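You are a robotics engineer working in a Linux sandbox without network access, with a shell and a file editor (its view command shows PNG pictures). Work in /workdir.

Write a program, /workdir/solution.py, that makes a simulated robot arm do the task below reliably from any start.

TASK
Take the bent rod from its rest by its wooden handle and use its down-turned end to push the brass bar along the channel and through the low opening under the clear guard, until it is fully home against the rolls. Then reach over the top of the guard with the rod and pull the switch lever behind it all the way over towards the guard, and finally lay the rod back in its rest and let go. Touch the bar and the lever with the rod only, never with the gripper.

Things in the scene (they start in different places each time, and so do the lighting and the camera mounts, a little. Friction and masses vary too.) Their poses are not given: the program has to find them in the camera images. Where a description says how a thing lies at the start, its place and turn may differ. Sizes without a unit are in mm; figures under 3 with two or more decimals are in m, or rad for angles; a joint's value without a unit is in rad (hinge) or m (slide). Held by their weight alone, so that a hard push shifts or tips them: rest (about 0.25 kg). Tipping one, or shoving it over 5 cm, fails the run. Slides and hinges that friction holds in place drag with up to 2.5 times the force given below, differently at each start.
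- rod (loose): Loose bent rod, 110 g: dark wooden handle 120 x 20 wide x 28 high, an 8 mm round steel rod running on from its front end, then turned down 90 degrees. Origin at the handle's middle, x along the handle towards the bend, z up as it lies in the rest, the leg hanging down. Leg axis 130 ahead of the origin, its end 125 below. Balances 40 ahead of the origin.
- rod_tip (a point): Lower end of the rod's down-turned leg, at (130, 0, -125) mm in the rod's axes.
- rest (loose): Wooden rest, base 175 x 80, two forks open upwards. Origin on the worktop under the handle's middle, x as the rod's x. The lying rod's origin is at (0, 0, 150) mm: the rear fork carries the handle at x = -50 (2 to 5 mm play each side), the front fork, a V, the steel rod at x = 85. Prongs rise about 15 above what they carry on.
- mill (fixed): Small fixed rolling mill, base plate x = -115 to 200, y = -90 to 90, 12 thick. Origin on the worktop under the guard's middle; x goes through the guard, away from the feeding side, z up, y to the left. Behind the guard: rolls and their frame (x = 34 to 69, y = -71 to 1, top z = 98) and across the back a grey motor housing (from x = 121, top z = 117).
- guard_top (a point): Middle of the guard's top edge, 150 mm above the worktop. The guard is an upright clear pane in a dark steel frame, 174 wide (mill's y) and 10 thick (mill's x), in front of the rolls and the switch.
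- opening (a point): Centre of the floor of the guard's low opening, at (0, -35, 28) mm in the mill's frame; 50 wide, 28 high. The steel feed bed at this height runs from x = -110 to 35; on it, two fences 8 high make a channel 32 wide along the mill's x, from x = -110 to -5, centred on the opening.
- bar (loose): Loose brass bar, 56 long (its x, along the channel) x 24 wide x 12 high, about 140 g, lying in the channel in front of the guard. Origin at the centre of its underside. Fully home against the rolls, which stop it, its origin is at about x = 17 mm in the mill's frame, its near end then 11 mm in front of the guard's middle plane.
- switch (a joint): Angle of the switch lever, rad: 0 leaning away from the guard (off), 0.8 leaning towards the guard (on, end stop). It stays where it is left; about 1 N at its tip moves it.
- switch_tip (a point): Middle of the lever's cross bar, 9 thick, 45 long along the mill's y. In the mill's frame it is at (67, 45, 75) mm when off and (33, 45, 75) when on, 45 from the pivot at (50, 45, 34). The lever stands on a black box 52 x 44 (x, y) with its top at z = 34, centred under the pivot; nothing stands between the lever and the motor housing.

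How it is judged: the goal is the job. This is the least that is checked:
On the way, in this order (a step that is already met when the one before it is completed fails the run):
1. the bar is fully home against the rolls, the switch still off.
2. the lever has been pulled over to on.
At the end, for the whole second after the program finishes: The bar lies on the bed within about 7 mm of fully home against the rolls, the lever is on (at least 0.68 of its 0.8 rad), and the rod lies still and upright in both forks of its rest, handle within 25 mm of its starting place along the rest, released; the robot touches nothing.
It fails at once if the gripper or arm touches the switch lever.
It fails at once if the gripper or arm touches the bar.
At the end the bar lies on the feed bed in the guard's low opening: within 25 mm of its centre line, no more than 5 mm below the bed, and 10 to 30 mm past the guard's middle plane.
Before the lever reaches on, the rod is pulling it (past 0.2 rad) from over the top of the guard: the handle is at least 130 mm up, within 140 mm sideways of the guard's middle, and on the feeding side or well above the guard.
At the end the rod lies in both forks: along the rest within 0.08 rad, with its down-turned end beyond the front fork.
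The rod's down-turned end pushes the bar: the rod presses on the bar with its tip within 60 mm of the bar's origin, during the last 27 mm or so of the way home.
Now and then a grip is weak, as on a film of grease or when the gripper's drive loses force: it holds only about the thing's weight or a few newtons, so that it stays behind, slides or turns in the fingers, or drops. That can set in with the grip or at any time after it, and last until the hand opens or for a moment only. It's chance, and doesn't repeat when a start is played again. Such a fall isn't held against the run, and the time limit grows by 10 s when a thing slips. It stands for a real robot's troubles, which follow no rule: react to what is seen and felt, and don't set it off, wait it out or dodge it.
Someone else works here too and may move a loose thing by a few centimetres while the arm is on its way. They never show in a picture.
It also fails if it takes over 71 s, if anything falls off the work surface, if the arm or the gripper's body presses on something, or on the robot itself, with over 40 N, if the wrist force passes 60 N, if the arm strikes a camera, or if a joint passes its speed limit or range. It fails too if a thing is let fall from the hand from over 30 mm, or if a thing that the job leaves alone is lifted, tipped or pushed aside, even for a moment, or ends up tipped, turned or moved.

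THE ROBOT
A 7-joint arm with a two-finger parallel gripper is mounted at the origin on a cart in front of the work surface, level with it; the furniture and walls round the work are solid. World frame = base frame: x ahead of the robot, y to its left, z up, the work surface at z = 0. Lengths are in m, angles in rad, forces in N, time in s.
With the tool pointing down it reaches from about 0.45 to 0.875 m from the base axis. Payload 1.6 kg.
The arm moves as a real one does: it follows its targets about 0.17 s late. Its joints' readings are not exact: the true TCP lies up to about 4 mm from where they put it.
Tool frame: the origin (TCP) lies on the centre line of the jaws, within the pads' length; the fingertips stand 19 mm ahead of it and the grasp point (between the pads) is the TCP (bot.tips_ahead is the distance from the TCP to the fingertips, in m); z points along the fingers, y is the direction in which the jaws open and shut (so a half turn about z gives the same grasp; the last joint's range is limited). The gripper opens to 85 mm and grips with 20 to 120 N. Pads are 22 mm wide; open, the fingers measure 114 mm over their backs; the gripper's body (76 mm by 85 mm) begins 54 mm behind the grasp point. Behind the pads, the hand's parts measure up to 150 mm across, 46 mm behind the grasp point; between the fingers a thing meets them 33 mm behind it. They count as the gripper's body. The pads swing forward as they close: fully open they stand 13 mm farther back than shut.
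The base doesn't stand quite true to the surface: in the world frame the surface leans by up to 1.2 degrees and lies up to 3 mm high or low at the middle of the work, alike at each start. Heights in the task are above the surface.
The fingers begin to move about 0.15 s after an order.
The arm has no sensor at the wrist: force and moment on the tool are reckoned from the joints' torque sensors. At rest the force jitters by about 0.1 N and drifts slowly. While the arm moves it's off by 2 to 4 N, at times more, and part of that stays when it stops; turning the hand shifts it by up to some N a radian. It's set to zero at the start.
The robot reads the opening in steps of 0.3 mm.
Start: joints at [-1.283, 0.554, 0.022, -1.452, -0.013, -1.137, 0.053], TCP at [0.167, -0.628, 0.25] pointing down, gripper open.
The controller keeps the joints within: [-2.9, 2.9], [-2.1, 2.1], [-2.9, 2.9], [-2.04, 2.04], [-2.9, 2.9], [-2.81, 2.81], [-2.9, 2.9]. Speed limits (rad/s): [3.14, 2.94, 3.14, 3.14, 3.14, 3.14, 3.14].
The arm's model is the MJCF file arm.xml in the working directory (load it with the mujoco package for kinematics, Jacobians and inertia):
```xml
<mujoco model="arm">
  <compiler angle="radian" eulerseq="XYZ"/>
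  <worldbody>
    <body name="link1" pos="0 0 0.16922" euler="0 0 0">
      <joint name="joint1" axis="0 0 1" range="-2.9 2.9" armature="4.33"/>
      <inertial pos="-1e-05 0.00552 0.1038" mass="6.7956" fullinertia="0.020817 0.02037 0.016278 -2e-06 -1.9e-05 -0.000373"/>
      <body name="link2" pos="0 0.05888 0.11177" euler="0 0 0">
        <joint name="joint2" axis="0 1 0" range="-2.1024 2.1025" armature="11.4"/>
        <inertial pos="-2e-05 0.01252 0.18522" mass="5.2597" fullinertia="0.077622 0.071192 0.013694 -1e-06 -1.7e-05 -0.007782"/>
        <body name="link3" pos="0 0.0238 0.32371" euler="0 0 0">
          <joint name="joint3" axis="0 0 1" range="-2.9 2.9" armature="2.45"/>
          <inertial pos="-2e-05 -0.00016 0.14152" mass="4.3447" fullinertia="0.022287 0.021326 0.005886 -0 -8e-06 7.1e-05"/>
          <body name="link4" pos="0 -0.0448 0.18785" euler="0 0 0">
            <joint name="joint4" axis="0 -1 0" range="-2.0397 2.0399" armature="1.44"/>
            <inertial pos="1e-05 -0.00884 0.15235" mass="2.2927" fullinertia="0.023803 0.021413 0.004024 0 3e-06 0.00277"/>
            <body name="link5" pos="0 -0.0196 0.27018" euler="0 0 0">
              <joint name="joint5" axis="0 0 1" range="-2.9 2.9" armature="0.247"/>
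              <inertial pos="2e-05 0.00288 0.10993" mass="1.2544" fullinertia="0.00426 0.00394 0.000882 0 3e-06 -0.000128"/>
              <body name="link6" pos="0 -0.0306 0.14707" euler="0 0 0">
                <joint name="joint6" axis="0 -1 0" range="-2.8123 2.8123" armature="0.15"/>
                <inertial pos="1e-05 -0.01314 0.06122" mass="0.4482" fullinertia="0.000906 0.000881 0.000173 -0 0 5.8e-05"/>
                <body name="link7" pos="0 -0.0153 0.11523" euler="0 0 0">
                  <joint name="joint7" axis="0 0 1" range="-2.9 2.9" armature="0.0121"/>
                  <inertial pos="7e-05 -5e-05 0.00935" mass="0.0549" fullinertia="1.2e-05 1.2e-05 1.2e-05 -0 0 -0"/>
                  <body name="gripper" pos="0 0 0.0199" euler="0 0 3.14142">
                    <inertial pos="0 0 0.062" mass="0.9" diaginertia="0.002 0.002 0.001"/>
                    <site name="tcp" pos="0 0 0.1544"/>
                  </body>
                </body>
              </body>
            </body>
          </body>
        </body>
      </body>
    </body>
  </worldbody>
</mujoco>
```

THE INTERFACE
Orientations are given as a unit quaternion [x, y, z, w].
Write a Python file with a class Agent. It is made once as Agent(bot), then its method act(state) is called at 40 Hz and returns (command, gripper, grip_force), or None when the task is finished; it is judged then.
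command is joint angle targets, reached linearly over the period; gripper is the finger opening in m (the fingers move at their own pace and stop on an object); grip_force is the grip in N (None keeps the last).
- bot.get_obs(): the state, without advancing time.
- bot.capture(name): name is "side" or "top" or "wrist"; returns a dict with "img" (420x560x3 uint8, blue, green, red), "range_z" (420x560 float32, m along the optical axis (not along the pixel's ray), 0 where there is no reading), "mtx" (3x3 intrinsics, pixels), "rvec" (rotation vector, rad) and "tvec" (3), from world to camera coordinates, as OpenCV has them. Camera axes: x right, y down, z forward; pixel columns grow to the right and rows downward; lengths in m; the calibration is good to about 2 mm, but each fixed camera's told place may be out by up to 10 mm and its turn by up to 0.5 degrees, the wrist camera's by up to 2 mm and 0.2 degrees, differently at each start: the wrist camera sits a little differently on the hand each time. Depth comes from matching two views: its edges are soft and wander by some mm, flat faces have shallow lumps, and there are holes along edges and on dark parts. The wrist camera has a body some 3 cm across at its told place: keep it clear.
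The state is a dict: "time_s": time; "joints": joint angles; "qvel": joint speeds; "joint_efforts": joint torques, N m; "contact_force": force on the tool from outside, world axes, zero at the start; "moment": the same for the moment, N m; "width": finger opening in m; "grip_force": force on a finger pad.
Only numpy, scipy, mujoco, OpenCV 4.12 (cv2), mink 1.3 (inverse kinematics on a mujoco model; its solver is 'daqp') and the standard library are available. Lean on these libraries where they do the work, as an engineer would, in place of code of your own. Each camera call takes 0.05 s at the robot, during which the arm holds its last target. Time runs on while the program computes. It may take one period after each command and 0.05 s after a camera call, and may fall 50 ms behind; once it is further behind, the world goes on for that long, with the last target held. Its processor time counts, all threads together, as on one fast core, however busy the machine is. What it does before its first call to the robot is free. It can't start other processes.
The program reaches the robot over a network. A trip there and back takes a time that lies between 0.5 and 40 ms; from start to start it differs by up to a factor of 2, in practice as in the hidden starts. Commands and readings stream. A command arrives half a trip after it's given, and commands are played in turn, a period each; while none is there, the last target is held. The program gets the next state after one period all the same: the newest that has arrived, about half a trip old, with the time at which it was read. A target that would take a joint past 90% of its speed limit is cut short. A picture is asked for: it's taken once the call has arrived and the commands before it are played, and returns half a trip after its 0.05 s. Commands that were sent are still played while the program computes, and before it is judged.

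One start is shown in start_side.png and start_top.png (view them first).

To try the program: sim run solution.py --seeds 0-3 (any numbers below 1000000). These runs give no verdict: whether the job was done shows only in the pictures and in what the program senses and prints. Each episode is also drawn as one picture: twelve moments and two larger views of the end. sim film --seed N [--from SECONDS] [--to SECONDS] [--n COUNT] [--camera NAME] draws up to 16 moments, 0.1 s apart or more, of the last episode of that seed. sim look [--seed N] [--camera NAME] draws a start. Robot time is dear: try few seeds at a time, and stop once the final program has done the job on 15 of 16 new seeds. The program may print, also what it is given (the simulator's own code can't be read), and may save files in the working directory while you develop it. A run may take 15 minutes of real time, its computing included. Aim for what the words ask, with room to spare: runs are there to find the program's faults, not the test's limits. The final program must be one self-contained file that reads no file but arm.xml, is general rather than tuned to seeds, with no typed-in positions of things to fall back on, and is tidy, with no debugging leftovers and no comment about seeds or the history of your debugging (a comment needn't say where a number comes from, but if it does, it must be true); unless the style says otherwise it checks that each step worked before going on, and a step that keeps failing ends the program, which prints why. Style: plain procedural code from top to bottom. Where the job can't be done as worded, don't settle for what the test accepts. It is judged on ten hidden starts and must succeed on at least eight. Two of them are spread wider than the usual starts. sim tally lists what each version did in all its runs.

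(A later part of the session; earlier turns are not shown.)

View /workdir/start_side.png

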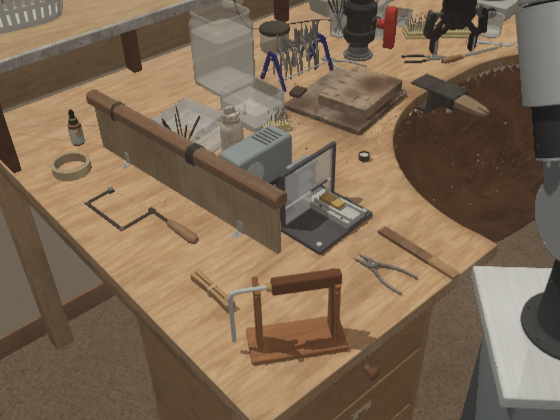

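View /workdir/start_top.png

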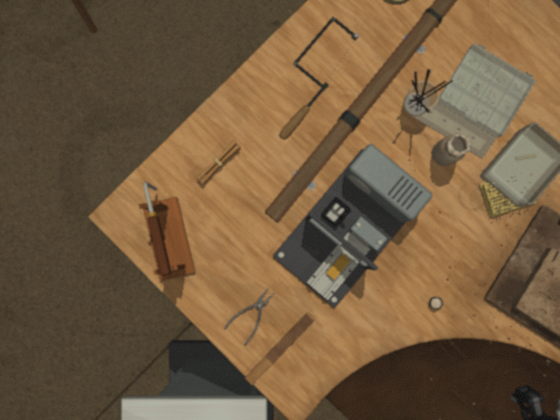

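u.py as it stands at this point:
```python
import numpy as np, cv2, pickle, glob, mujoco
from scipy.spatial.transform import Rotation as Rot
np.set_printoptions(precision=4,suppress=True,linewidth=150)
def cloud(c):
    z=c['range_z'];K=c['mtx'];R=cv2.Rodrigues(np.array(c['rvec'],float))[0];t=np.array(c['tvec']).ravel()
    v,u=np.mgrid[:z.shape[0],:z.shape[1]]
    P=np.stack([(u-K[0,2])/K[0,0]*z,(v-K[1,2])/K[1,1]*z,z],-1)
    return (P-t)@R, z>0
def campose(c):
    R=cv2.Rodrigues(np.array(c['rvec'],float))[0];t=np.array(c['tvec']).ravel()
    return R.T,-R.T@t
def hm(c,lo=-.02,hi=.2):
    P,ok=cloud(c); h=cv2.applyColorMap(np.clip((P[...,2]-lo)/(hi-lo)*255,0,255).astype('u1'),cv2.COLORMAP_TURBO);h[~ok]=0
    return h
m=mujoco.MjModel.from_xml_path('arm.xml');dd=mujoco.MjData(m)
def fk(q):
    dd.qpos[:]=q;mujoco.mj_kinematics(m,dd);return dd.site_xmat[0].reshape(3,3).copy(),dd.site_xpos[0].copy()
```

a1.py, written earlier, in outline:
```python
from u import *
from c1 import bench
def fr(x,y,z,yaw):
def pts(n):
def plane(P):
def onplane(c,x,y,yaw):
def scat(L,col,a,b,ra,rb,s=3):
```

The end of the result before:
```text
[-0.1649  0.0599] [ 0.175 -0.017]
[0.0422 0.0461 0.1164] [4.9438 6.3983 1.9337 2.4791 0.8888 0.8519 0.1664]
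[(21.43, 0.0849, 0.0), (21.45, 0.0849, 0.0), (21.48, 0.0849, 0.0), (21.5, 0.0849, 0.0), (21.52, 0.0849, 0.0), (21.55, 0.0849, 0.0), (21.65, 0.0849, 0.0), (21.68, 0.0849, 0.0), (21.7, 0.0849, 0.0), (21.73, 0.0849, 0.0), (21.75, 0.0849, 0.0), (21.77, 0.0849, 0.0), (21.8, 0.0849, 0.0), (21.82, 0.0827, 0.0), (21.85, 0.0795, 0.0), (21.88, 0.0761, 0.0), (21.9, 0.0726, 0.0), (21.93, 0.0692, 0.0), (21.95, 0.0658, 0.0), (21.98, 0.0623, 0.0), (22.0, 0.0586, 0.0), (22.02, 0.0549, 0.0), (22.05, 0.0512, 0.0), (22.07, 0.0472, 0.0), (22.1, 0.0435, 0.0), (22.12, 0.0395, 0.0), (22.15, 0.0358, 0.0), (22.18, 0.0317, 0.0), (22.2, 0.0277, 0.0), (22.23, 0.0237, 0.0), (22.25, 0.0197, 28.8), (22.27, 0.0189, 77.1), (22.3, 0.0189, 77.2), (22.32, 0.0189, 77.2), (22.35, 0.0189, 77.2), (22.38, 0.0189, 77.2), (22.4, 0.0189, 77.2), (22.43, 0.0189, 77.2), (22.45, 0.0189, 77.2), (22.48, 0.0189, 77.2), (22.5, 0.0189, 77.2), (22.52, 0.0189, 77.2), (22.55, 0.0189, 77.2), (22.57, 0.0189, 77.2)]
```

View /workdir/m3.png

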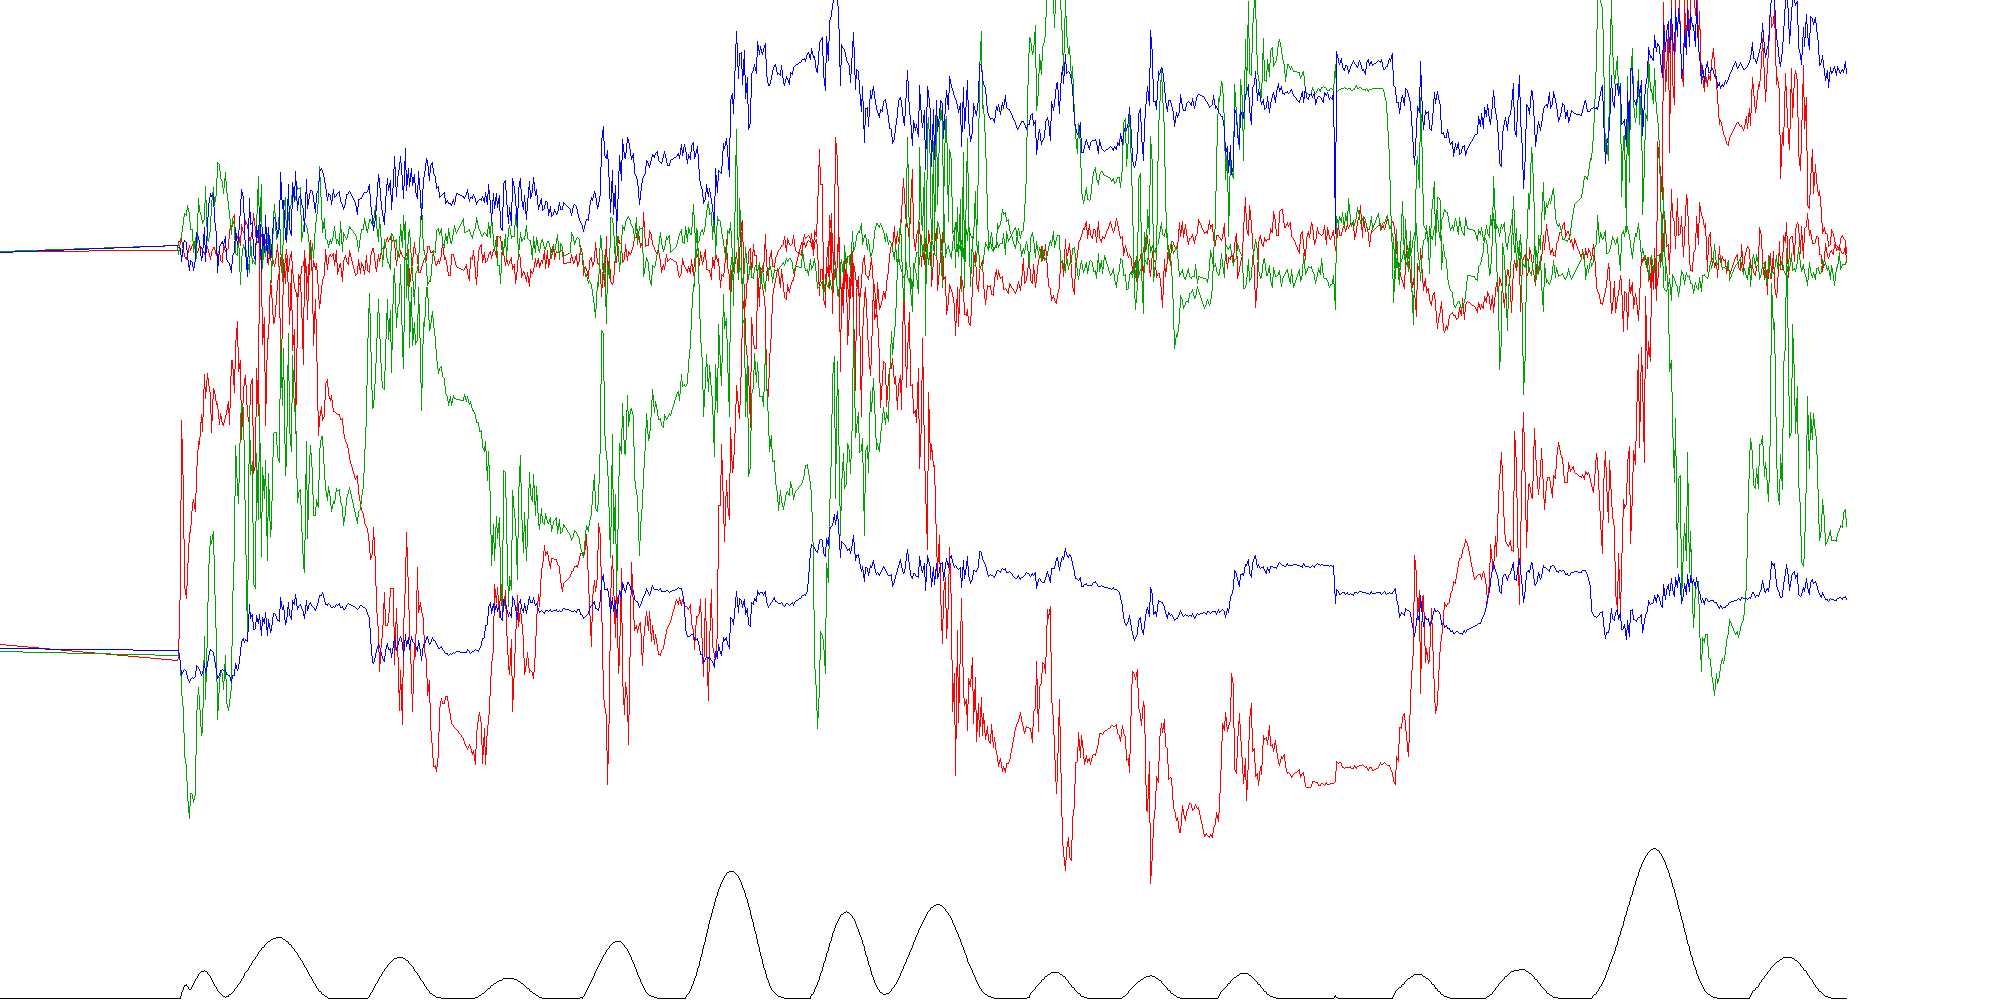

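```bash
cd /workdir; cat > p1.py <<'E'
"""Feed the brass bar into the mill with the bent rod, switch the mill on, and lay the rod back.

The top camera says roughly where things are; the wrist camera's depth, fitted to box models,
gives their poses and the pose of the rod in the hand. The end stops are found by touch.
Poses are 4x4 matrices in metres. The steps are generators that yield once per control period.
"""
from types import SimpleNamespace

import cv2
import mink
import mujoco
import numpy as np
from scipy.optimize import least_squares
from scipy.spatial.transform import Rotation

cv2.setNumThreads(1)
MM = 0.001
DT = 1 / 40

# Shapes, as boxes with rounded edges: x from, to, y from, to, z from, to, edge radius.
MILL = MM * np.array([
    [-115, 200, -90, 90, 0, 12, 0],       # base plate
    [-110, 35, -65, -5, 0, 28, 0],        # feed bed
    [-110, -5, -19, -13, 0, 36, 0],       # fences
    [-110, -5, -57, -51, 0, 36, 0],
    [-5, 5, -87, 87, 140, 150, 0],        # guard: top rail, posts, pane
    [-5, 5, -87, -77, 0, 150, 0],
    [-5, 5, 77, 87, 0, 150, 0],
    [-2, 2, -87, 87, 56, 150, 0],
    [35, 68, -71, 1, 0, 94, 0],           # roll frame
    [24, 76, 23, 67, 0, 34, 0],           # switch box
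    [125, 197, -82, 82, 0, 117, 7]])      # motor housing
REST = MM * np.array([
    [-70, 105, -40, 40, 0, 12, 0],        # base
    [-55, -45, -21, 21, 0, 136, 0],       # rear post and prongs
    [-55, -45, 15, 22, 130, 150, 2],
    [-55, -45, -22, -15, 130, 150, 2],
    [80, 90, -19, 19, 0, 146, 0],         # front post and prongs
    [80, 90, 12, 20, 140, 160, 2],
    [80, 90, -20, -12, 140, 160, 2]])
ROD = MM * np.array([
    [-60, 60, -10, 10, -14, 14, 3],       # handle
    [55, 69, -7.5, 7.5, -7.5, 7.5, 4],    # ferrule
    [55, 127, -4, 4, -4, 4, 4],           # shaft, bend, leg
    [123.5, 131.5, -4, 4, -6.5, 1.5, 4],
    [126, 134, -4, 4, -125, -3, 4]])
REST_WITH_ROD = np.vstack([REST, ROD + MM * np.array([0, 0, 0, 0, 150, 150, 0])])


class Trouble(Exception):
    """A step did not work; the job may go on after a recovery."""


# ---------------------------------------------------------------- geometry

def shift(x=0.0, y=0.0, z=0.0):
    pose = np.eye(4)
    pose[:3, 3] = x, y, z
    return pose


def turn(x=0.0, y=0.0, z=0.0):
    pose = np.eye(4)
    pose[:3, :3] = Rotation.from_rotvec([x, y, z]).as_matrix()
    return pose


def inv(pose):
    return np.linalg.inv(pose)


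def to_local(pose, points):
    return (points - pose[:3, 3]) @ pose[:3, :3]


def gap(a, b):
    """Distance and angle between two poses."""
    between = inv(a) @ b
    return np.linalg.norm(between[:3, 3]), Rotation.from_matrix(between[:3, :3]).magnitude()


def distance_to(shape, points):
    """Signed distance of points, given in a shape's frame, from its surface."""
    centre = (shape[:, 0:6:2] + shape[:, 1:6:2]) / 2
    core = (shape[:, 1:6:2] - shape[:, 0:6:2]) / 2 - shape[:, 6:]
    x, y, z = (np.abs(points[:, k] - centre[:, k, None]) - core[:, k, None] for k in range(3))
    outside = np.sqrt(np.maximum(x, 0) ** 2 + np.maximum(y, 0) ** 2 + np.maximum(z, 0) ** 2)
    inside = np.minimum(np.maximum(np.maximum(x, y), z), 0)
    return (outside + inside - shape[:, 6:]).min(axis=0)


def within(points, low, high):
    return np.all((points > low) & (points < high), axis=1)


def thin(points, count):
    return points[::max(1, len(points) // count)]


# ---------------------------------------------------------------- vision

def point_cloud(picture, max_step):
    """World points of a picture, without those smeared across a jump in depth."""
    depth, lens = picture["range_z"], picture["mtx"]
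    kernel = np.ones((3, 3), np.uint8)
    step = cv2.dilate(depth, kernel) - cv2.erode(np.where(depth > 0, depth, np.float32(9)), kernel)
    row, col = np.nonzero((depth > 0) & (step < max_step))
    z = depth[row, col]
    points = np.column_stack([(col - lens[0, 2]) / lens[0, 0] * z, (row - lens[1, 2]) / lens[1, 1] * z, z])
    return (points - np.ravel(picture["tvec"])) @ cv2.Rodrigues(np.asarray(picture["rvec"], float))[0]


def find_bench(points, guess, bands):
    """Frame whose xy plane is the worktop, fitted to the points in ever narrower bands about it."""
    local = to_local(guess, thin(points, 8000))
    local = local[np.abs(local[:, 2]) < 25 * MM]
    if len(local) < 200:
        return guess
    terms = np.column_stack([local[:, :2], np.ones(len(local))])
    plane = np.array([0, 0, np.percentile(local[:, 2], 25)])
    for band in bands:
        near = np.abs(terms @ plane - local[:, 2]) < band * MM
        plane = np.linalg.lstsq(terms[near], local[near, 2], rcond=None)[0]
    return guess @ shift(z=plane[2]) @ turn(plane[1], -plane[0])


def on_bench(bench, pose):
    """The same place and heading as a pose, but standing on the worktop."""
    local = inv(bench) @ pose
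    return bench @ shift(*local[:2, 3]) @ turn(z=np.arctan2(local[1, 0], local[0, 0]))


def search(shape, points, frame, reach, cell, headings):
    """Where an upright shape best matches the height map within reach of a frame on the worktop."""
    margin = 15 * MM
    half = int((np.hypot(np.abs(shape[:, :2]).max(), np.abs(shape[:, 2:4]).max()) + margin) / cell) + 1
    span = int(reach / cell)
    size = 2 * (span + half) + 1
    local = to_local(frame, points)
    index = np.round(local[:, :2] / cell).astype(int) + span + half
    use = within(index, -1, size) & (local[:, 2] < 0.19)
    height = np.full((size, size), -1, np.float32)
    np.maximum.at(height, tuple(index[use].T), local[use, 2].astype(np.float32))
    seen = np.where(height > -1, np.float32(1), np.float32(0.3))
    height = np.maximum(height, 0)
    u, v = np.mgrid[-half:half + 1, -half:half + 1] * cell
    best_score, best_pose = -1.0, frame
    for heading in headings:
        x, y = np.cos(heading) * u + np.sin(heading) * v, np.cos(heading) * v - np.sin(heading) * u
        model, outline = np.zeros((2,) + u.shape, np.float32)
        for x0, x1, y0, y1, _, top, _ in shape:
            outside = np.maximum(np.maximum(x0 - x, x - x1), np.maximum(y0 - y, y - y1))
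            model = np.maximum(model, np.float32(top) * (outside < cell / 4))
            outline[outside < margin] = 1
        common, mapped, modelled = (cv2.matchTemplate(a, b, cv2.TM_CCORR) for a, b in
                                    [(height, model), (height ** 2, outline), (seen, model ** 2)])
        score = 2 * common / (mapped + modelled)
        i, j = np.unravel_index(score.argmax(), score.shape)
        if score[i, j] > best_score:
            best_score = score[i, j]
            best_pose = frame @ shift((i - span) * cell, (j - span) * cell) @ turn(z=heading)
    return best_pose, best_score


def fit(shape, points, pose, free, bands):
    """Refine a pose along its free axes (0-2 shifts, 3-5 turns) so that the points lie on the shape.

    Returns the pose and the number of points that do."""
    def moved(values):
        change = np.zeros(6)
        change[free] = values
        return shift(*change[:3] * MM) @ turn(*change[3:] / 100)

    def misfit(values, near):
        return np.append(distance_to(shape, to_local(moved(values), near)) / MM, 0.1 * values)

    local = to_local(pose, points)
    points = points[within(local, shape[:, 0:6:2].min(axis=0) - 0.04, shape[:, 1:6:2].max(axis=0) + 0.04)]
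    sample = thin(points, 8000)
    for band in bands:
        local = to_local(pose, sample)
        near = thin(local[np.abs(distance_to(shape, local)) < band * MM], 1500)
        if len(near) < 30:
            return pose, 0
        pose = pose @ moved(least_squares(misfit, np.zeros(len(free)), args=(near,), loss="cauchy",
                                          f_scale=band / 4, xtol=1e-2, ftol=1e-4, max_nfev=12).x)
    on_shape = np.abs(distance_to(shape, to_local(pose, sample))) < 1.5 * MM
    return pose, int(on_shape.mean() * len(points))
E
cat > t1.py <<'E'
from p1 import *
import pickle,glob,time
from u import fk
np.set_printoptions(precision=2,suppress=True,linewidth=150)
def d(T): return np.r_[T[:3,3]*1000,np.degrees(Rotation.from_matrix(T[:3,:3]).as_euler('xyz'))]
for f in sorted(glob.glob('d/g*')):
    c=pickle.load(open(f,'rb'))['top'];t=time.process_time()
    P=point_cloud(c,.05);B=find_bench(P,np.eye(4),(15,10,7,5,4,3))
    m,ms=search(MILL,P,B@shift(.45),.55,.008,np.radians(np.arange(0,360,10)))
    r,rs=search(REST_WITH_ROD,P,B@shift(.45),.55,.008,np.radians(np.arange(0,360,10)))
    print(d(m),ms,d(r),rs,time.process_time()-t)
    if 'g3' in f: M0,R0,B0=m,r,B
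caps,log=pickle.load(open('d/e1149.pkl','rb'))
R0=on_bench(B0,shift(.56,.07)@turn(z=-.26))
for n,c,s in caps:
  for ms in (.012,.03):
    t=time.process_time()
    P=point_cloud(c,ms);B=find_bench(P,B0,(5,3,2,1.5));Q=P[to_local(B,P)[:,2]>.004]
    Rt,pt=fk(s['joints']);H=np.eye(4);H[:3,:3]=Rt;H[:3,3]=pt
    if n[0] in 'mh':
        m,sc=search(MILL,P,on_bench(B,M0),.04,.004,np.radians(np.arange(-12,13,3)))
        m,k=fit(MILL,Q,m,[0,1,5],(8,4));print(n,sc,d(m),k,time.process_time()-t)
    else:
        m,sc=search(REST_WITH_ROD if n<'r5' else REST,P,on_bench(B,R0),.07,.004,np.radians(np.arange(-24,25,4)))
        rod,kk=fit(ROD,Q,m@shift(z=.15),[0,1,2,4,5],(8,4))
        if n<'r5': Q=Q[distance_to(ROD,to_local(rod,Q))>.003]
        m,k=fit(REST,Q,m,[0,1,5],(8,4));print(n,sc,d(m),k,d(inv(m)@rod),kk,time.process_time()-t)
    if n>='r4' or n[0]=='h':
        G=np.diag([1.,-1,-1,1])@shift(-.045,0,0)
        L=to_local(H,P);L=L[(abs(L[:,1])<.014)&(L[:,0]>.014)|(abs(L[:,1])<.006)]
        g,k=fit(ROD,L,G,[0,1,2,4,5],(8,4,2.5));print('    held',d(inv(G)@g),(g@[.13,0,-.125,1])*1000,k)
E
python t1.py
```

```text
[ 489.89 -335.95   -2.29   -0.34    1.11  -40.  ] 0.9204418 [497.92  40.04   0.54   0.45   1.07   0.  ] 0.86856157 0.909411175
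[ 481.92 -400.02    4.16   -0.9     0.73  -40.01] 0.9101582 [545.89  -8.02   1.4   -0.22   1.13  -0.  ] 0.8735298 0.8523037629999997
[ 473.93 -335.97    0.34   -0.3     0.86  -40.  ] 0.9100352 [553.94  72.02   1.47   0.17   0.9  -10.  ] 0.87306017 0.8866329080000002
[ 457.9  -399.99    6.88   -0.82    0.82  -50.01] 0.8991406 [561.89  80.01   5.6   -0.3    1.12 -20.  ] 0.84071 0.8945789939999997
[ 505.89 -367.99    2.75   -0.63    0.95  -40.01] 0.8993038 [481.9  -47.99   3.97  -0.07   1.14 -10.  ] 0.88475883 0.7918388690000002
[ 497.89 -359.98   -2.1    -0.74    0.91  -50.01] 0.89625704 [457.9  -79.98  -0.2    0.23   1.15   0.  ] 0.86717165 0.8361052139999998
m0 0.92725676 [ 455.76 -402.21    0.96   -0.46    0.57  -47.43] 25864 0.5637638689999998
m0 0.91813236 [ 456.62 -401.36    0.94   -0.45    0.57  -47.52] 28371 0.5212861570000005
m1 0.733688 [ 454.9  -402.3     1.29   -0.45    0.57  -47.14] 30989 0.480115595
m1 0.6993461 [ 455.17 -403.43    1.3    -0.45    0.56  -47.21] 32970 0.47543888700000103
m2 0.67272127 [ 454.73 -403.5     1.41   -0.45    0.56  -47.34] 21392 0.4534631080000011
m2 0.6534206 [ 454.42 -403.51    1.44   -0.45    0.55  -47.35] 23587 0.4787245070000008
m3 0.92376316 [ 456.42 -401.25    0.94   -0.44    0.57  -47.5 ] 43568 0.45659047399999864
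m3 0.9006822 [ 455.92 -401.75    0.98   -0.44    0.57  -47.35] 45439 0.5412596890000003
m4 0.8471501 [ 456.14 -404.54    1.06   -0.59    0.71  -47.69] 45078 0.5372695899999993
m4 0.85132295 [ 455.89 -404.6     1.05   -0.58    0.72  -47.6 ] 46494 0.4647285330000006
r0 0.9180809 [554.08  77.36   0.12   0.1    0.77 -17.7 ] 3490 [ -0.37   1.51 150.12   0.     0.14  -1.11] 2428 0.49417279699999916
r0 0.9084703 [554.13  77.22   0.15   0.1    0.77 -17.8 ] 3762 [ -0.72  -0.71 150.08   0.     0.16   0.45] 2736 0.49502427000000004
r1 0.9186556 [554.35  76.66   0.21   0.1    0.76 -17.48] 4965 [ -0.67  -0.99 150.18   0.     0.09   0.07] 4809 0.464533985000001
r1 0.9002861 [554.45  76.77   0.2    0.1    0.77 -17.62] 5421 [ -0.89  -0.7  150.14   0.     0.09   0.02] 5261 0.49103756600000104
r2 0.9180417 [554.18  77.26   0.11   0.1    0.78 -17.46] 5507 [ -0.65  -0.59 150.15   0.     0.13   0.16] 4385 0.4985822519999985
r2 0.8837046 [554.24  77.19   0.1    0.1    0.78 -17.62] 6054 [ -0.86  -0.25 150.11   0.     0.11   0.26] 4851 0.46287844200000094
r3 0.7282195 [554.11  77.     0.2    0.12   0.79 -17.6 ] 9423 [ -0.62  -0.33 150.17   0.     0.16   0.11] 6861 0.4894790219999994
r3 0.691969 [554.06  76.64   0.18   0.11   0.78 -17.38] 9954 [ -0.63   0.1  150.21   0.     0.19  -0.16] 7370 0.5111690519999996
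r4 0.63099134 [554.02  76.22   0.18   0.12   0.8  -17.06] 7220 [ -0.66  -1.45 150.26  -0.01   0.29   0.73] 6291 0.4953122249999975
    held [ 1.98 -0.87 -2.66 -0.01  1.12 -1.16] [  84.48    3.47  130.19 1000.  ] 5329
r4 0.5843491 [554.1   76.2    0.16   0.13   0.76 -17.07] 7750 [ -0.58  -1.37 150.2   -0.01   0.3    0.72] 6720 0.5371502019999994
    held [ 2.06 -1.05 -2.65 -0.01  1.13 -1.07] [  84.55    3.45  130.18 1000.  ] 5675
r5 0.79488593 [554.23  76.1    0.14   0.1    0.78 -17.56] 5896 [ 37.47 -13.49 194.97   3.55  40.38  18.17] 251 0.5008055769999977
    held [ 2.18 -1.03 -2.68 -0.01  1.06 -1.08] [  84.82    3.46  130.07 1000.  ] 5182
r5 0.68071663 [554.38  76.26   0.09   0.09   0.79 -17.73] 6414 [ -1.68   2.37 143.17   0.14  -3.79  -0.21] 214 0.501511193999999
    held [ 2.22 -1.13 -2.73 -0.01  1.01 -1.04] [  84.97    3.47  130.01 1000.  ] 5504
r6 0.8441416 [554.17  76.84   0.24   0.12   0.79 -17.41] 5335 [ -0.52   1.02 148.94  -0.     0.25  -0.03] 181 0.49467685000000117
    held [ 2.11 -0.89 -2.7  -0.01  1.   -1.16] [  84.89    3.5   129.94 1000.  ] 5114
r6 0.8083208 [554.13  76.73   0.17   0.11   0.78 -17.37] 5754 [ -0.5    1.1  148.82  -0.     0.28  -0.74] 183 0.4940422009999992
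    held [ 2.26 -1.32 -2.72 -0.01  0.98 -0.96] [  85.08    3.47  129.93 1000.  ] 5407
h0 0.60269654 [ 454.92 -405.55    0.89   -0.62    0.72  -47.42] 13964 0.49302318299999826
    held [ 2.17 -0.88 -2.8  -0.01  0.97 -1.26] [  85.      3.71  129.98 1000.  ] 5198
h0 0.59587675 [ 455.04 -405.48    0.89   -0.62    0.73  -47.45] 14512 0.5071760870000013
    held [ 2.25 -0.95 -2.82 -0.01  0.96 -1.21] [  85.11    3.69  129.97 1000.  ] 5491
h1 0.3626738 [ 454.89 -405.82    1.02   -0.62    0.73  -47.26] 19240 0.5085686359999997
    held [ 2.08 -0.74 -2.77 -0.01  1.03 -1.21] [  84.79    3.45  130.09 1000.  ] 5211
h1 0.35488927 [ 454.99 -405.71    0.98   -0.62    0.73  -47.28] 19508 0.44727192600000265
    held [ 2.25 -0.71 -2.76 -0.01  1.04 -1.21] [  84.94    3.44  130.09 1000.  ] 5581
```

```bash
cd /workdir; cat > t2.py <<'E'
from p1 import *
import pickle
from u import fk
from a1 import scat,turbo
caps,log=pickle.load(open('d/e1149.pkl','rb'));C={n:(c,s) for n,c,s in caps}
def H(s):
    Rt,pt=fk(s['joints']);H=np.eye(4);H[:3,:3]=Rt;H[:3,3]=pt;return H
o=[]
for n in ('r5','h1'):
    c,s=C[n];P=point_cloud(c,.012);G=H(s)@np.diag([1.,-1,-1,1])@shift(-.043,0,-.0027)@turn(y=.017);L=to_local(G,P)*1000
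    k=(abs(L[:,1])<25)&(L[:,2]>-135);L=L[k];a=L[L[:,2]>-20]
    o.append(np.hstack([scat(a,turbo(a[:,2],-20,20),0,1,(0,150),(-25,25),6),scat(a,turbo(a[:,1],-20,20),0,2,(0,150),(-25,25),6)]))
    b=L[L[:,0]>118];e=L[(L[:,0]>75)&(L[:,0]<118)];f=L[(L[:,0]>20)&(L[:,0]<58)]
    o.append(np.hstack([scat(b,turbo(b[:,0],120,140),2,1,(-135,15),(-25,25),6),scat(e,turbo(e[:,0],75,118),1,2,(-25,50),(-25,25),6),scat(f,turbo(f[:,0],20,58),1,2,(-25,50),(-25,25),6)]))
for n in ('m1','m4'):
    c,s=C[n];P=point_cloud(c,.012);B=find_bench(P,turn(y=.013),(5,3,2,1.5));m=on_bench(B,shift(.4555,-.403)@turn(z=np.radians(-47.4)))
    m,_=fit(MILL,P[to_local(B,P)[:,2]>.004],m,[0,1,5],(8,4,3));L=to_local(m,P)*1000
    a=L[(L[:,0]>-105)&(L[:,0]<-10)];b=L[(L[:,0]>15)&(L[:,0]<80)]
    o.append(scat(a,turbo(a[:,0],-105,-10),1,2,(-150,150),(-5,45),6));o.append(scat(b,turbo(b[:,0],15,80),1,2,(-150,150),(20,100),6))
cv2.imwrite('m.png',np.vstack(o))
c,s=C['r5'];im=cv2.resize(c['img'],None,fx=4,fy=4,interpolation=cv2.INTER_CUBIC)
G=H(s)@np.diag([1.,-1,-1,1])@shift(-.043,0,-.0027)@turn(y=.017)
for a,b in [((60,4,0),(125,4,0)),((60,-4,0),(125,-4,0)),((130,0,0),(130,0,-125)),((60,-10,14),(60,10,14))]:
    p=cv2.projectPoints((np.array([a,b])*.001)@G[:3,:3].T+G[:3,3],c['rvec'],c['tvec'],c['mtx'],None)[0][:,0];p=((p+.5)*4).astype(int)
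    cv2.line(im,tuple(p[0]),tuple(p[1]),(0,255,0))
cv2.imwrite('m2.png',im[250:1300,1000:1600])
E
python t2.py
```

View /workdir/m.png

View /workdir/m2.png

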